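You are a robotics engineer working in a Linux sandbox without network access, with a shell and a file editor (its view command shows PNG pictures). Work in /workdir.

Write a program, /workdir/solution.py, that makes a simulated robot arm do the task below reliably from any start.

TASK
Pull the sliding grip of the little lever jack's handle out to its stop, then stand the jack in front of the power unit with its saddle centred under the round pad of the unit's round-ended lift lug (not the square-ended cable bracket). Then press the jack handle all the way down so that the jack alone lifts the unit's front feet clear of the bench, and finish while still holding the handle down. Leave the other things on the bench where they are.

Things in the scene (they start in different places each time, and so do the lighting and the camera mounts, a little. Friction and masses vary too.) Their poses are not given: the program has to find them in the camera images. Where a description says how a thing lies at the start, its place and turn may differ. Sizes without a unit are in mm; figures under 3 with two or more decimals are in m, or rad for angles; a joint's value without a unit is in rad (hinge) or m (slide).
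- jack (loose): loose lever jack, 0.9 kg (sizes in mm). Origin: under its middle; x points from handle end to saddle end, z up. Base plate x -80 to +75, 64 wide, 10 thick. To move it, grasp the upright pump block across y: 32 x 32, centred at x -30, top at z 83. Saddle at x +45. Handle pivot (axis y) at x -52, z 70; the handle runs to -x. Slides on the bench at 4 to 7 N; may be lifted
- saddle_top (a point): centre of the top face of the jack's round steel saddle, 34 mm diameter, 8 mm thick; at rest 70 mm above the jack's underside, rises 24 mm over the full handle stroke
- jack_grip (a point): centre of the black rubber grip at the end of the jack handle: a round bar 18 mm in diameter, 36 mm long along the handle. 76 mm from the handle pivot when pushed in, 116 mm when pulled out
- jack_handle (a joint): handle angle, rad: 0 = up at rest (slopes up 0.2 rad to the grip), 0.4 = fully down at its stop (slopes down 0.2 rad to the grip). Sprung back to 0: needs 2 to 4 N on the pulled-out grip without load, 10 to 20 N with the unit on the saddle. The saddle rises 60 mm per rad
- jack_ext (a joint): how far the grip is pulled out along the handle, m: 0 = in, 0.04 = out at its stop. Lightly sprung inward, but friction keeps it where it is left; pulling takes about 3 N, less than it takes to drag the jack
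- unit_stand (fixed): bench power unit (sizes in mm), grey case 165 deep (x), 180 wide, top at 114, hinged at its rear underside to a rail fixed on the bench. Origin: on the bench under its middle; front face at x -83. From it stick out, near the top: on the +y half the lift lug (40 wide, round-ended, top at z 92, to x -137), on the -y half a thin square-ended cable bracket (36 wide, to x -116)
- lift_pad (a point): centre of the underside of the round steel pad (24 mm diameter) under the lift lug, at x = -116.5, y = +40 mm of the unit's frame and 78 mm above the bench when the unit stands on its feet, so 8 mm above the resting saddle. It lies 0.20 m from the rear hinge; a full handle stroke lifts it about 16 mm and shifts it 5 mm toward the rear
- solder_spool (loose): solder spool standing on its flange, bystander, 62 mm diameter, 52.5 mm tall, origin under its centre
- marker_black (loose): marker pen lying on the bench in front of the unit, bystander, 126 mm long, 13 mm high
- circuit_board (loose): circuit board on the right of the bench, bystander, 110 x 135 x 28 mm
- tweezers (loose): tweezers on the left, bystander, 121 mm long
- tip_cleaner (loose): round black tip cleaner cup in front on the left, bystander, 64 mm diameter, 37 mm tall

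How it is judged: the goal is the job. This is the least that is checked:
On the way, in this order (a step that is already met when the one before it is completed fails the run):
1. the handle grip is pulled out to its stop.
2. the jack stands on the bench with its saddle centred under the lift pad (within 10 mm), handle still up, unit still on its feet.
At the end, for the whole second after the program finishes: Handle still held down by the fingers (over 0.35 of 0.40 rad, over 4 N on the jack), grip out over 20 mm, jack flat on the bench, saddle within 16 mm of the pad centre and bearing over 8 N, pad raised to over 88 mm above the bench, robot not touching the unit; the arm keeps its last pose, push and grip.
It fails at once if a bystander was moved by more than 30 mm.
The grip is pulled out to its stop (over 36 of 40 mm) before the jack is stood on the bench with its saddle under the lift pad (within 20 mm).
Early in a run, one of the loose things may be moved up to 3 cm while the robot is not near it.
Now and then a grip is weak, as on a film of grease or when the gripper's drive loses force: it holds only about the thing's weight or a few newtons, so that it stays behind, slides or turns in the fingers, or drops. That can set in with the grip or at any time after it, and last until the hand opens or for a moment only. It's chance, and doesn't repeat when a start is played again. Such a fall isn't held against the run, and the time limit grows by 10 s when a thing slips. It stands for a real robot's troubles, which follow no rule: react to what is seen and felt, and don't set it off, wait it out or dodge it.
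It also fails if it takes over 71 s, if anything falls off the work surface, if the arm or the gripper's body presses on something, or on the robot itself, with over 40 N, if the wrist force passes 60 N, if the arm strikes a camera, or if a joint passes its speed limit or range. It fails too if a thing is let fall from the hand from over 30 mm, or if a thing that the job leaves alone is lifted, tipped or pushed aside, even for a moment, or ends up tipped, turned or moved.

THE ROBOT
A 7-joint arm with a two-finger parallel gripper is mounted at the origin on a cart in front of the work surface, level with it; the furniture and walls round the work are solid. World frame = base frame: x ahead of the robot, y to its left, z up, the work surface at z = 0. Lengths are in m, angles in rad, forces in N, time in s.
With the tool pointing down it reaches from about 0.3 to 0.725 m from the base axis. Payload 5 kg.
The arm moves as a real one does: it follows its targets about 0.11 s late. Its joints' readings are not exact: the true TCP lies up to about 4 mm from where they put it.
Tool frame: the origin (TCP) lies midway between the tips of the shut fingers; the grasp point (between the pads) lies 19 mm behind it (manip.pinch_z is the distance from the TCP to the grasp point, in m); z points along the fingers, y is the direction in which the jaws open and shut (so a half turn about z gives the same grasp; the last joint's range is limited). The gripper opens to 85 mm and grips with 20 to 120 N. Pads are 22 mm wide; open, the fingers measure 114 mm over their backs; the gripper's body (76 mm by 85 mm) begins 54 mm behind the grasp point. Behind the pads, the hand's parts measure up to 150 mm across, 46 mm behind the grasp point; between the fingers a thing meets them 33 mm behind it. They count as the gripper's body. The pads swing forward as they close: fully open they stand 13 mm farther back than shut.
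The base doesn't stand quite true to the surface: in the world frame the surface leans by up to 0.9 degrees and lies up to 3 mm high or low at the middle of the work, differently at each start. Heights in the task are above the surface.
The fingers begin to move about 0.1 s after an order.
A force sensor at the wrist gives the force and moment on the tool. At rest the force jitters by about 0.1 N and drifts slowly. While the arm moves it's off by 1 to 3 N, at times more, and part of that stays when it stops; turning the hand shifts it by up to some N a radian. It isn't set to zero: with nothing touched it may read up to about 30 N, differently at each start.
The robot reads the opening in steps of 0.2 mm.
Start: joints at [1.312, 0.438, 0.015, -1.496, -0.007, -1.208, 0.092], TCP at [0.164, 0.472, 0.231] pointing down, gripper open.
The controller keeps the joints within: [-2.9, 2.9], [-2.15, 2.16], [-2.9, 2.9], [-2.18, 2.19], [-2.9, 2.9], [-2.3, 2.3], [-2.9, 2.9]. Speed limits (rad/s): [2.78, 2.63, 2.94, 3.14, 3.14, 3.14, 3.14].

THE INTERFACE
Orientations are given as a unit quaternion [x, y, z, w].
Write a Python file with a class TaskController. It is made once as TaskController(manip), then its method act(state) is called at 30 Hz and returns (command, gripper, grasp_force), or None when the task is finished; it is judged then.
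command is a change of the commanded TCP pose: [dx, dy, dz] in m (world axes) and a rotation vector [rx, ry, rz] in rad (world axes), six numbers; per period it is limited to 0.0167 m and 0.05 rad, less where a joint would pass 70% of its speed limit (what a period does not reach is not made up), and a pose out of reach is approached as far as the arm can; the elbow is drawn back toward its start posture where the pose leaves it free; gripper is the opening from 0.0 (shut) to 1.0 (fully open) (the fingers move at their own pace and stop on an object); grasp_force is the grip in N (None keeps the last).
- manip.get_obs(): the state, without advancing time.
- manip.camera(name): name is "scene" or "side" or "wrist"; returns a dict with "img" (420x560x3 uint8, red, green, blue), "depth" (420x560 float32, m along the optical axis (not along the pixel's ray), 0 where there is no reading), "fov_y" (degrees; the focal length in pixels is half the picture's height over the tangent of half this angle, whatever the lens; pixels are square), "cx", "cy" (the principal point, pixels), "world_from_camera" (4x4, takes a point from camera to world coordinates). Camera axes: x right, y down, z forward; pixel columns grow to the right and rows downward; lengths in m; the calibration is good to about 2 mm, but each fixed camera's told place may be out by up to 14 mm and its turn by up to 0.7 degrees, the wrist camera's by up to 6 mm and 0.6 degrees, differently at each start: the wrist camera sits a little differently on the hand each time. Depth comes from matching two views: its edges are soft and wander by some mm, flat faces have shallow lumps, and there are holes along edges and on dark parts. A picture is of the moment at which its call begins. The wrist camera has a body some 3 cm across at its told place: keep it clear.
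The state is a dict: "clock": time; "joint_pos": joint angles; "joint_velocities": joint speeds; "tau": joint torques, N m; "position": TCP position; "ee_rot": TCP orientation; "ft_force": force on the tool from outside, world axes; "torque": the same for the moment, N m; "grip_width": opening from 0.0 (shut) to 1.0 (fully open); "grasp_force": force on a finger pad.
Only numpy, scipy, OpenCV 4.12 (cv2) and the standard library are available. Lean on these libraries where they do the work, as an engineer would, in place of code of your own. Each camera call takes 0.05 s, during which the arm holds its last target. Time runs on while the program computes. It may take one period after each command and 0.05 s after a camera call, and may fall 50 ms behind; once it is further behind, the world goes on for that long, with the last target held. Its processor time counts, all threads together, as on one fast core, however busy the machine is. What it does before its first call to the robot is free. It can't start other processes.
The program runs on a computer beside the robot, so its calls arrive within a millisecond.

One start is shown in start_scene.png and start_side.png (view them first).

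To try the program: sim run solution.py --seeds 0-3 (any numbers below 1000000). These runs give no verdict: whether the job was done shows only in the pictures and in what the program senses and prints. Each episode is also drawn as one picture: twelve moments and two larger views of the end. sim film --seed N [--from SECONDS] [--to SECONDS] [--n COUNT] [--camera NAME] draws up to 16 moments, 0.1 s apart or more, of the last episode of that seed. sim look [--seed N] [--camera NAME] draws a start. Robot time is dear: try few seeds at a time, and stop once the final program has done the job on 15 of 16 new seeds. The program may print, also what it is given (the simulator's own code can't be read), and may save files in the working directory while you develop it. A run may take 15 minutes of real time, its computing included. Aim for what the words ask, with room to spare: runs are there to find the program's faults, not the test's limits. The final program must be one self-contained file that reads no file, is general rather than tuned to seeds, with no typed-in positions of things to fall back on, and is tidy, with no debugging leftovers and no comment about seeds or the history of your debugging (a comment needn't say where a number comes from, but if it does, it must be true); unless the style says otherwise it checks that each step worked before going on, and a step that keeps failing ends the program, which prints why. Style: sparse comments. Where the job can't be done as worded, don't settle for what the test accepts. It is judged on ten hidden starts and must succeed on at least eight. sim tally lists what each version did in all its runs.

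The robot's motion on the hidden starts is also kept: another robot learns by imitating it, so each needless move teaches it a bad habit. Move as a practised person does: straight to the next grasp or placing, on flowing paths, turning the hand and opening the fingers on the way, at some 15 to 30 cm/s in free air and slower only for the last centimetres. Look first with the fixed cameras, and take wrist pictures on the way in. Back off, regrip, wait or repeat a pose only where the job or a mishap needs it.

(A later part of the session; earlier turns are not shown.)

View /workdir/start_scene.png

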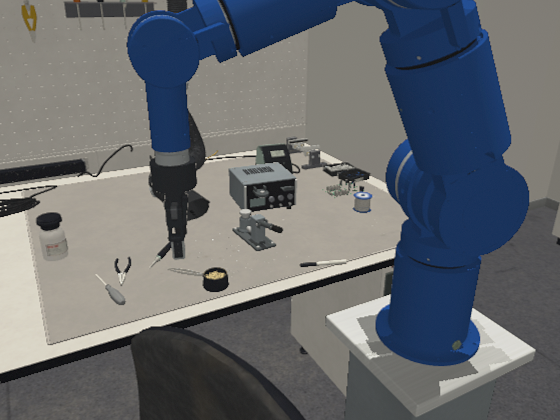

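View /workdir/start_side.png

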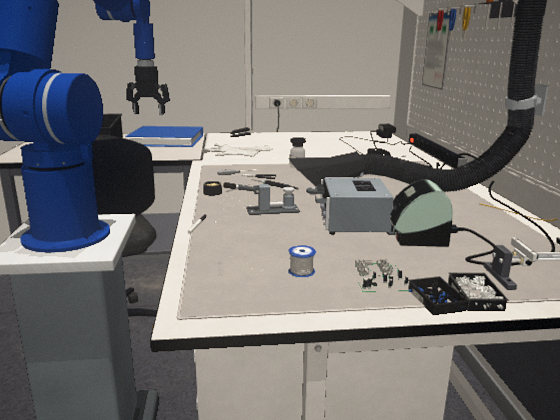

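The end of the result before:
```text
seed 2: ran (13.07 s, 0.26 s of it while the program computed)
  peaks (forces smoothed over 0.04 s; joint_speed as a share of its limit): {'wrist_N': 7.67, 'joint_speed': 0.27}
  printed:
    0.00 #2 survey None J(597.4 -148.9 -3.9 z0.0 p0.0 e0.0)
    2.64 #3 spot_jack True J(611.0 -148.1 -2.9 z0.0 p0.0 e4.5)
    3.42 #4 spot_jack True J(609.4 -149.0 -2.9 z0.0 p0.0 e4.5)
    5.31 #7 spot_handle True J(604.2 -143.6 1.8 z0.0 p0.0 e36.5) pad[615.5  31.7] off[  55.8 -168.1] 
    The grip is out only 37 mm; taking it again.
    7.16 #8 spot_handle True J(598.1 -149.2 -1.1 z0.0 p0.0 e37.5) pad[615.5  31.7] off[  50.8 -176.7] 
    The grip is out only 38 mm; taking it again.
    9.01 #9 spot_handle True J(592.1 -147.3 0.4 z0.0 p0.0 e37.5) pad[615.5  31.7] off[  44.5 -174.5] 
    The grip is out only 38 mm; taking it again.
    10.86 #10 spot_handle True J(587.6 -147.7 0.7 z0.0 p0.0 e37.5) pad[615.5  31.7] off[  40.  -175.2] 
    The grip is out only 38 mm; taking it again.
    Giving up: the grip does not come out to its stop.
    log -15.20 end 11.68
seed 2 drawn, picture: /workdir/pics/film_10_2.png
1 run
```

```bash
cd /workdir; cat > show.py <<'E'
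import sys,pickle,cv2,numpy as np
np.set_printoptions(precision=1,suppress=True,linewidth=200)
pics,log,ev=pickle.load(open(f'data/r_{sys.argv[1]}.pkl','rb'))
if sys.argv[2]=='p':
    ims=[pics[int(i)][1]['img'][...,::-1] for i in sys.argv[3:]]
    ims=[(255*(i/255.)**.7).astype(np.uint8) for i in ims]
    while len(ims)%3: ims.append(ims[0]*0)
    cv2.imwrite('pics/a.png',np.vstack([np.hstack(ims[i:i+3]) for i in range(0,len(ims),3)]))
else:
    a,b,n=map(float,sys.argv[3:6]);f0=log[0][0]['ft_force'];t0=log[0][0]['torque']
    for st,c,o in log[::int(n)]:
        if a<=st['clock']<=b: print(f"{st['clock']:.2f}",c[:3]*1e3,(st['position']-c[:3])*1e3,'F',st['ft_force']-f0,'T',(st['torque']-t0)*100,f"w{st['grip_width']*85:.1f} g{st['grasp_force']:.0f}")
E
python3 show.py -15.20 p 3 4 7 8 9 10; python3 show.py -15.20 l 3.2 7.3 2
```

View /workdir/pics/a.png

```text
3.26 [ 479.3 -141.4  165. ] [-4.4 -4.4 32.5] F [-0.8 -1.7  0.3] T [  5.4 -25.4   5.5] w56.0 g0
3.33 [ 479.3 -141.5  148.8] [-0.3 -7.3 38.3] F [ 0.3 -1.4  1.1] T [  9.2 -28.9   4.7] w56.0 g0
3.39 [ 479.3 -141.5  132.1] [ 0.6 -7.9 41.3] F [-0.4 -0.8  1.1] T [ 11.5 -26.7   5.4] w56.0 g0
3.51 [ 479.2 -141.5  115.9] [-1.4 -6.3 30. ] F [-0.1 -0.1 -0.8] T [ 12.8 -25.    4.9] w56.0 g0
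3.58 [ 479.  -141.6  101.2] [-1.8 -5.4 33.6] F [-0.8  0.3  0.6] T [ 15.7 -20.8   5. ] w56.0 g0
3.64 [ 478.5 -141.9   88.8] [ 1.1 -6.  34.9] F [-0.3 -1.1  1.2] T [ 12.5 -28.8   5.7] w56.0 g0
3.71 [ 478.  -142.2   79.5] [ 1.7 -6.2 31. ] F [-0.4 -0.7  0.4] T [ 11.8 -26.1   5.7] w56.0 g0
3.77 [ 477.8 -142.3   73.6] [ 0.5 -5.9 23.7] F [-1.2  0.3 -0.2] T [ 13.1 -24.1   5.7] w56.0 g0
3.84 [ 477.7 -142.3   70.7] [-0.9 -5.6 15.9] F [-1.1 -0.3 -0.1] T [ 12.4 -24.4   5. ] w56.0 g0
3.91 [ 477.7 -142.3   69.7] [-1.4 -4.9  9.5] F [-0.8 -0.2 -0. ] T [ 10.4 -24.3   5.7] w56.0 g0
3.98 [ 477.7 -142.3   69.6] [-0.8 -3.2  5.2] F [-0.6 -0.3 -0.4] T [ 11.9 -25.2   5.5] w56.0 g0
4.14 [ 477.7 -142.3   69.6] [ 0.9 -0.3  2.4] F [-0.6 -0.5  0. ] T [ 13.8 -26.1   6.1] w42.8 g0
4.21 [ 477.7 -142.3   69.6] [ 0.9 -0.2  2.1] F [-0.6 -0.3  0.2] T [ 12.9 -25.9   5.2] w32.8 g0
4.28 [ 477.7 -142.3   69.6] [ 0.5 -0.5  1.6] F [-0.4 -0.5  0.2] T [ 11.7 -25.2   5.4] w23.0 g0
4.34 [ 477.7 -142.3   69.6] [ 0.1 -0.1  0.8] F [0.1 0.6 4.4] T [ 35.  -38.9  18.5] w16.5 g40
4.41 [ 477.6 -142.3   69.6] [ 0.1  0.1 -0.1] F [-0.5 -1.1  5.9] T [  7.1 -43.1  14.5] w16.5 g40
4.47 [ 476.6 -142.3   69.8] [ 0.9  0.1 -1. ] F [ 0.1 -0.9  6.9] T [  4.1 -64.6  13.6] w16.5 g40
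4.54 [ 474.1 -142.1   70.3] [ 3.2 -0.1 -2.2] F [ 3.  -0.6  7.6] T [  20.5 -127.5   15.3] w16.5 g40
4.61 [ 470.  -141.9   71. ] [ 6.4 -0.2 -3.6] F [ 3.5 -0.6  7.2] T [  16.7 -127.2   21.6] w16.5 g40
4.67 [ 464.4 -141.6   72. ] [ 9.5 -0.3 -4.8] F [ 3.4 -0.8  6.5] T [   8.6 -122.    22.2] w16.5 g39
4.74 [ 458.2 -141.3   73.1] [11.6 -0.4 -5.5] F [ 3.7 -1.   6.1] T [   4.5 -124.6   25.8] w16.5 g39
4.81 [ 452.  -141.    74.2] [12.3 -0.2 -5.7] F [ 3.7 -0.4  5. ] T [   2.3 -123.6   21.5] w16.5 g39
4.88 [ 446.7 -140.7   75.1] [11.5  0.4 -5.4] F [ 3.5 -2.1  4.9] T [ -18.7 -118.6   10. ] w16.5 g39
4.94 [ 442.9 -140.6   75.8] [ 9.3  1.  -4.7] F [ 2.9 -3.   3.9] T [ -41.  -111.9   -3.4] w16.5 g39
5.01 [ 440.8 -140.4   76.1] [ 6.1  1.6 -3.4] F [ 2.5 -3.6  2.5] T [ -51.4 -100.1  -13.3] w16.5 g39
5.08 [ 440.1 -140.4   76.3] [ 3.3  1.7 -1.8] F [ 6.8 -2.4  1.5] T [ -33.9 -160.9  -10.4] w16.3 g39
5.14 [ 440.  -140.4   76.3] [ 1.6  1.3 -0.3] F [ 3.7 -0.9 -1. ] T [   1.2 -104.5    2.1] w16.3 g39
5.21 [ 440.  -140.4   76.3] [0.6 0.5 0.5] F [4.6 0.6 0. ] T [  32.2 -108.3   23.1] w16.3 g40
5.28 [ 440.  -140.4   76.3] [-0.2 -0.5  0.5] F [4.3 1.8 0.2] T [  57.5 -102.3   40.2] w16.3 g40
5.39 [ 440.  -140.4   76.3] [-0.4 -0.5 -0.1] F [4.4 1.5 0.4] T [  46.2 -113.1   33.5] w16.3 g40
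5.46 [ 440.  -140.4   76.3] [-0.3 -0.3 -0.4] F [4.2 0.9 0.8] T [  33.  -107.3   28.9] w16.3 g40
5.53 [ 440.  -140.4   76.3] [-0.9 -0.5 -0.6] F [-1.1 -0.2  0.1] T [ 12.9 -23.5   5.2] w24.7 g0
5.59 [ 440.  -140.5   76.3] [-1.4 -0.5 -0.5] F [-0.9 -0.2  0.1] T [ 12.2 -24.9   5.1] w34.6 g0
5.66 [ 440.1 -140.9   76.2] [-1.3  0.1 -0.1] F [-0.6 -0.3  0.2] T [ 12.8 -25.1   5.2] w44.4 g0
5.72 [ 440.2 -142.    76.2] [-1.   1.4  0.3] F [-0.4 -0.3  0.4] T [ 13.4 -25.6   5.6] w54.4 g0
5.79 [ 440.4 -143.7   76.1] [-0.8  2.8  0.6] F [-0.5 -0.1 -0. ] T [ 13.9 -25.3   5.1] w56.0 g0
5.86 [ 440.6 -145.5   76. ] [-0.7  3.8  0.8] F [-0.8 -0.7  0.2] T [ 13.8 -24.8   5.7] w56.0 g0
5.92 [ 440.8 -147.1   75.9] [-0.7  3.9  0.7] F [-1.  -0.6  0.3] T [ 13.7 -24.7   5.4] w56.0 g0
5.99 [ 440.9 -148.2   75.9] [-0.5  3.2  0.6] F [-0.8 -0.2 -0.1] T [ 12.7 -23.    4.7] w56.0 g0
6.06 [ 441.  -148.7   75.9] [0.2 1.8 0.5] F [-0.6 -0.6  0.4] T [ 12.1 -25.3   4.3] w56.0 g0
6.12 [ 441.  -148.8   75.9] [0.3 0.6 0.4] F [-0.4 -0.3  0. ] T [ 12.2 -24.3   4.5] w56.0 g0
6.19 [ 441.  -148.8   75.9] [ 0.2 -0.1  0.4] F [-0.6 -0.3  0.1] T [ 12.2 -23.6   5. ] w56.0 g0
6.26 [ 441.  -148.8   75.9] [ 0.1 -0.3  0.5] F [-0.2 -0.5 -0.1] T [ 12.4 -23.3   3.9] w52.4 g0
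6.33 [ 441.  -148.8   75.9] [-0.  -0.2  0.5] F [-0.4 -0.4 -0.1] T [ 12.5 -23.2   4.8] w42.8 g0
6.39 [ 441.  -148.8   75.9] [-0.   0.2  0.6] F [-1.7  2.2  1.2] T [61.4  0.7  4.9] w32.8 g1
6.46 [ 441.  -148.8   75.9] [0.1 0.7 0.5] F [-1.6  1.5  1. ] T [46.8 -6.1  4.4] w23.0 g1
6.53 [ 441.  -148.8   75.9] [0.1 0.8 0.5] F [-1.4 -0.7  2.2] T [  5.7  -9.5 -16.8] w16.5 g39
6.59 [ 440.9 -148.8   75.9] [0.2 0.6 0.6] F [-0.9  0.2  2.1] T [ 20.5 -18.2 -11.9] w16.5 g39
6.66 [ 440.1 -148.8   75.9] [0.9 0.5 0.6] F [-0.2  0.4  1.6] T [ 25.6 -34.4  -8.7] w16.5 g39
6.72 [ 438.7 -148.8   76. ] [2.4 0.4 0.5] F [-0.1  0.8  1.9] T [ 31.9 -32.8  -3.7] w16.5 g39
6.79 [ 436.9 -148.9   76.1] [4.1 0.3 0.3] F [3.  0.2 1.3] T [ 19.1 -81.3  -3. ] w16.5 g39
6.86 [ 435.4 -148.9   76.1] [4.9 0.3 0.4] F [ 6.2 -0.5  0. ] T [   9.6 -139.     3.6] w16.5 g39
6.92 [ 434.7 -149.    76.2] [3.8 0.3 0.5] F [ 5.2 -0.3 -0.7] T [  13.4 -120.6    3.5] w16.5 g39
6.99 [ 434.6 -149.    76.2] [1.9 0.3 0.6] F [ 3.8 -0.5 -2.2] T [ 14.8 -99.1   5.7] w16.5 g39
7.06 [ 434.6 -149.    76.2] [0.6 0.3 0.7] F [ 3.  -0.2 -3.5] T [ 14.7 -82.3   5.5] w16.5 g39
7.12 [ 434.6 -149.    76.2] [0.2 0.3 0.7] F [ 2.8 -0.4 -3.7] T [ 12.4 -80.    3.9] w16.5 g39
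7.24 [ 434.6 -149.    76.2] [0.2 0.2 0.6] F [ 0.1 -0.7 -1.2] T [ 10.3 -34.2   1.3] w16.5 g39
```

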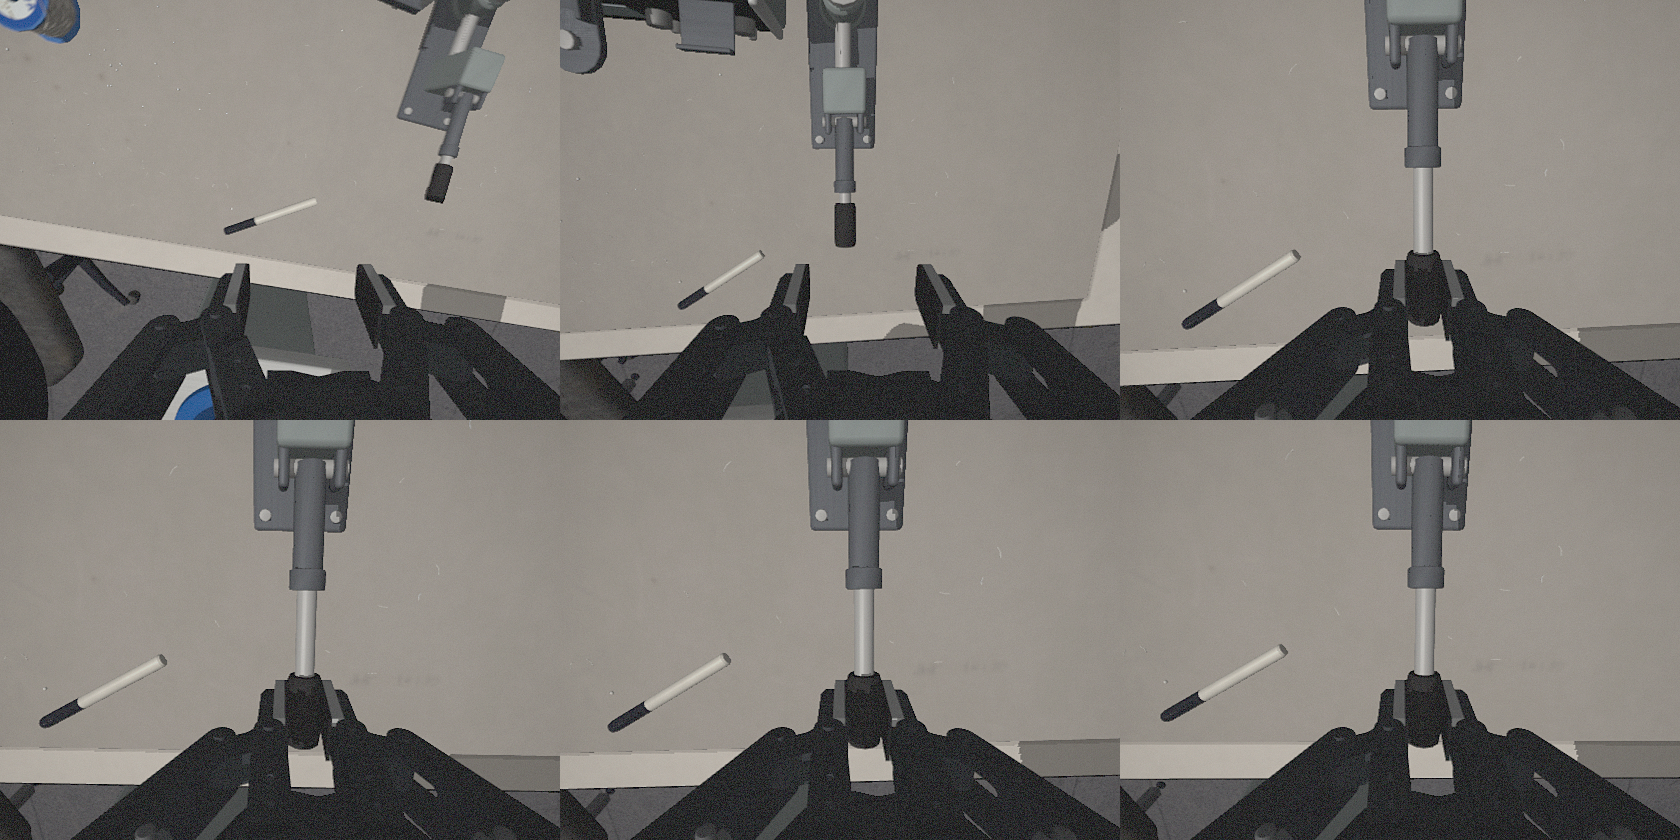

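```bash
cd /workdir; cat > t2.py <<'E'
from t1 import *
pics,log,ev=pickle.load(open('data/r_-15.20.pkl','rb'))
m=WristMount(pics[2][1],pics[2][2]);ims=[]
for n,i,j,u in ev[2:5]:
    v=View(pics[i][1],m,pics[i][2]['grip_width']*JAW)
    j=replace(j,ext=.005 if i<5 else .04)
    j,c=fit_jack(v,j,('x','y','yaw'),.012,.001);print(f(j),c,f(read_handle(v,j)),np.degrees(v.tcp[3]))
    v.stride=1
    P=transform(v.pose,back_project(v.cam,1)[0]).reshape(-1,3);P[:,2]-=v.bench(P[:,0],P[:,1]);Q=j.local(P);M=Q[abs(Q[:,1])<.003]
    im=viz.scat(M[:,0],M[:,2],(-.2,.08),(-.01,.11),6000)
    s=np.arange(0,.14,.0005);L=PIVOT+s[:,None]*ALONG+.005*ABOVE
    b=v.brightness(j.world(L[:,None]))[:,0]
    for p,bb in zip(L,b): cv2.circle(im,(int((p[0]+.2)*6000),int((.11-p[2])*6000)),2,(0,0,255) if bb>60 else (255,0,0),-1)
    ims.append(im)
cv2.imwrite('pics/a.png',np.vstack(ims))
E
python3 t2.py
```

View /workdir/pics/a.png

```text
(609.4 -149.1 -2.9 z0.0 p0.0 e5.0) [235  84 284 121] (609.4 -149.1 -2.9 z0.0 p0.0 e4.5) -3.621198738590187
(605.1 -145.0 0.1 z0.0 p0.0 e40.0) [416   0 809 236] (604.1 -145.0 0.1 z0.0 p0.0 e37.0) -2.9272564309892513
(598.6 -149.0 -0.9 z0.0 p0.0 e40.0) [461   0 879 292] (598.1 -149.0 -0.9 z0.0 p0.0 e37.5) 1.7937623628405177
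```

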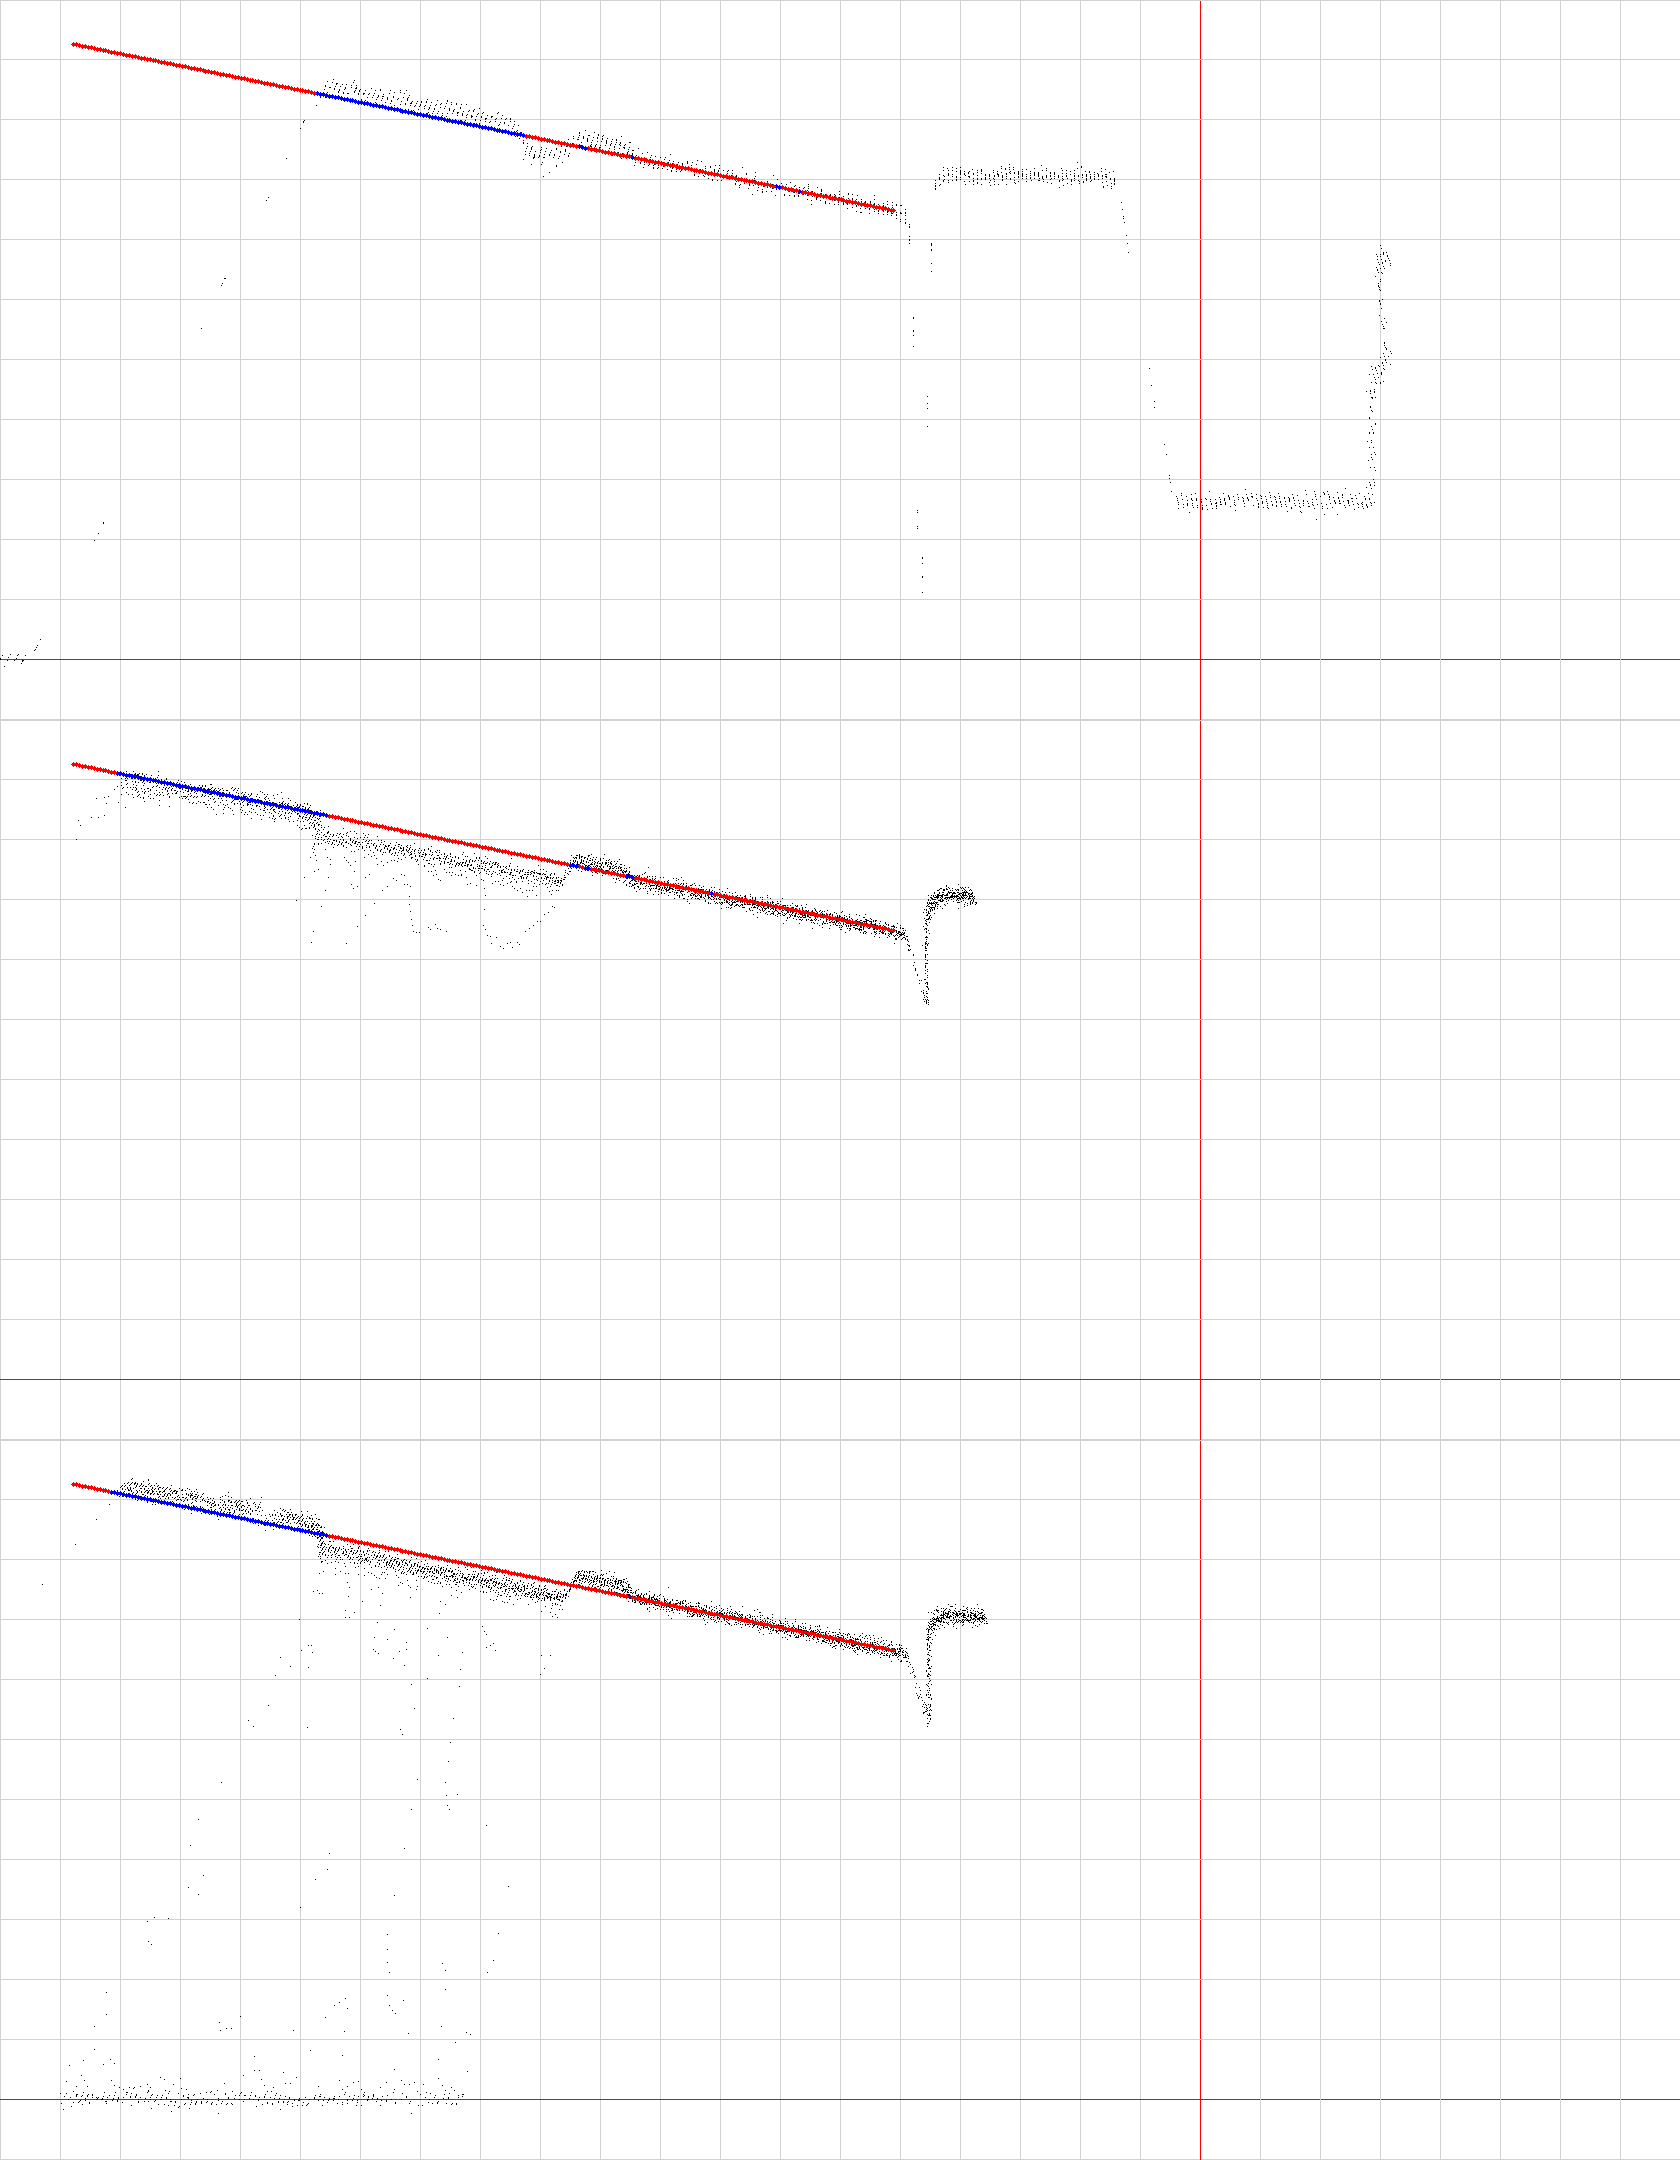

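```bash
cd /workdir; cat > t3.py <<'E'
from t1 import *
pics,log=pickle.load(open('data/w2.pkl','rb'));m=WristMount(*pics[0])
J=Pose(.6094,-.1485,-.052);U=Pose(.733,-.022,-.14)
def h(v,P,x,y,r,z):
    q=P.local(v.points);k=(np.hypot(q[:,0]-x,q[:,1]-y)<r)&(abs(q[:,2]-z)<.008)
    return round((np.median(q[k,2])-z)*1e3,1) if k.sum()>3 else None
for c,st in pics[1:]:
    v=View(c,m,st['grip_width']*JAW)
    print(h(v,J,-.03,0,.01,.083),h(v,J,.045,0,.01,.07),h(v,J,0,-.022,.008,.01),h(v,U,-.06,0,.015,.114),h(v,U,-.128,.04,.004,.092),h(v,U,-.1,-.045,.008,.09))
for i in range(8):
    d=pickle.load(open(f'data/p{i}.pkl','rb'))
    for n in('scene','side'):
        p=View(d[n]).points;k=(abs(p[:,2]-.113)<.008)&(abs(p[:,0]-.73)<.05)&(abs(p[:,1]-.03)<.08);print(round(np.median(p[k,2])*1e3,1),end=' ')
E
python3 t3.py
```

```text
None None -1.7 None -2.4 -3.3
-2.3 -2.4 -1.4 -2.2 -2.2 -3.4
-2.2 -2.5 -2.4 None -2.8 -3.3
-2.3 -2.5 -2.3 None None -3.4
-2.4 None -2.4 None None None
112.1 109.3 107.4 110.0 109.1 109.8 110.3 110.8 112.6 110.9 111.5 111.7 108.4 110.7 109.6 109.6
```

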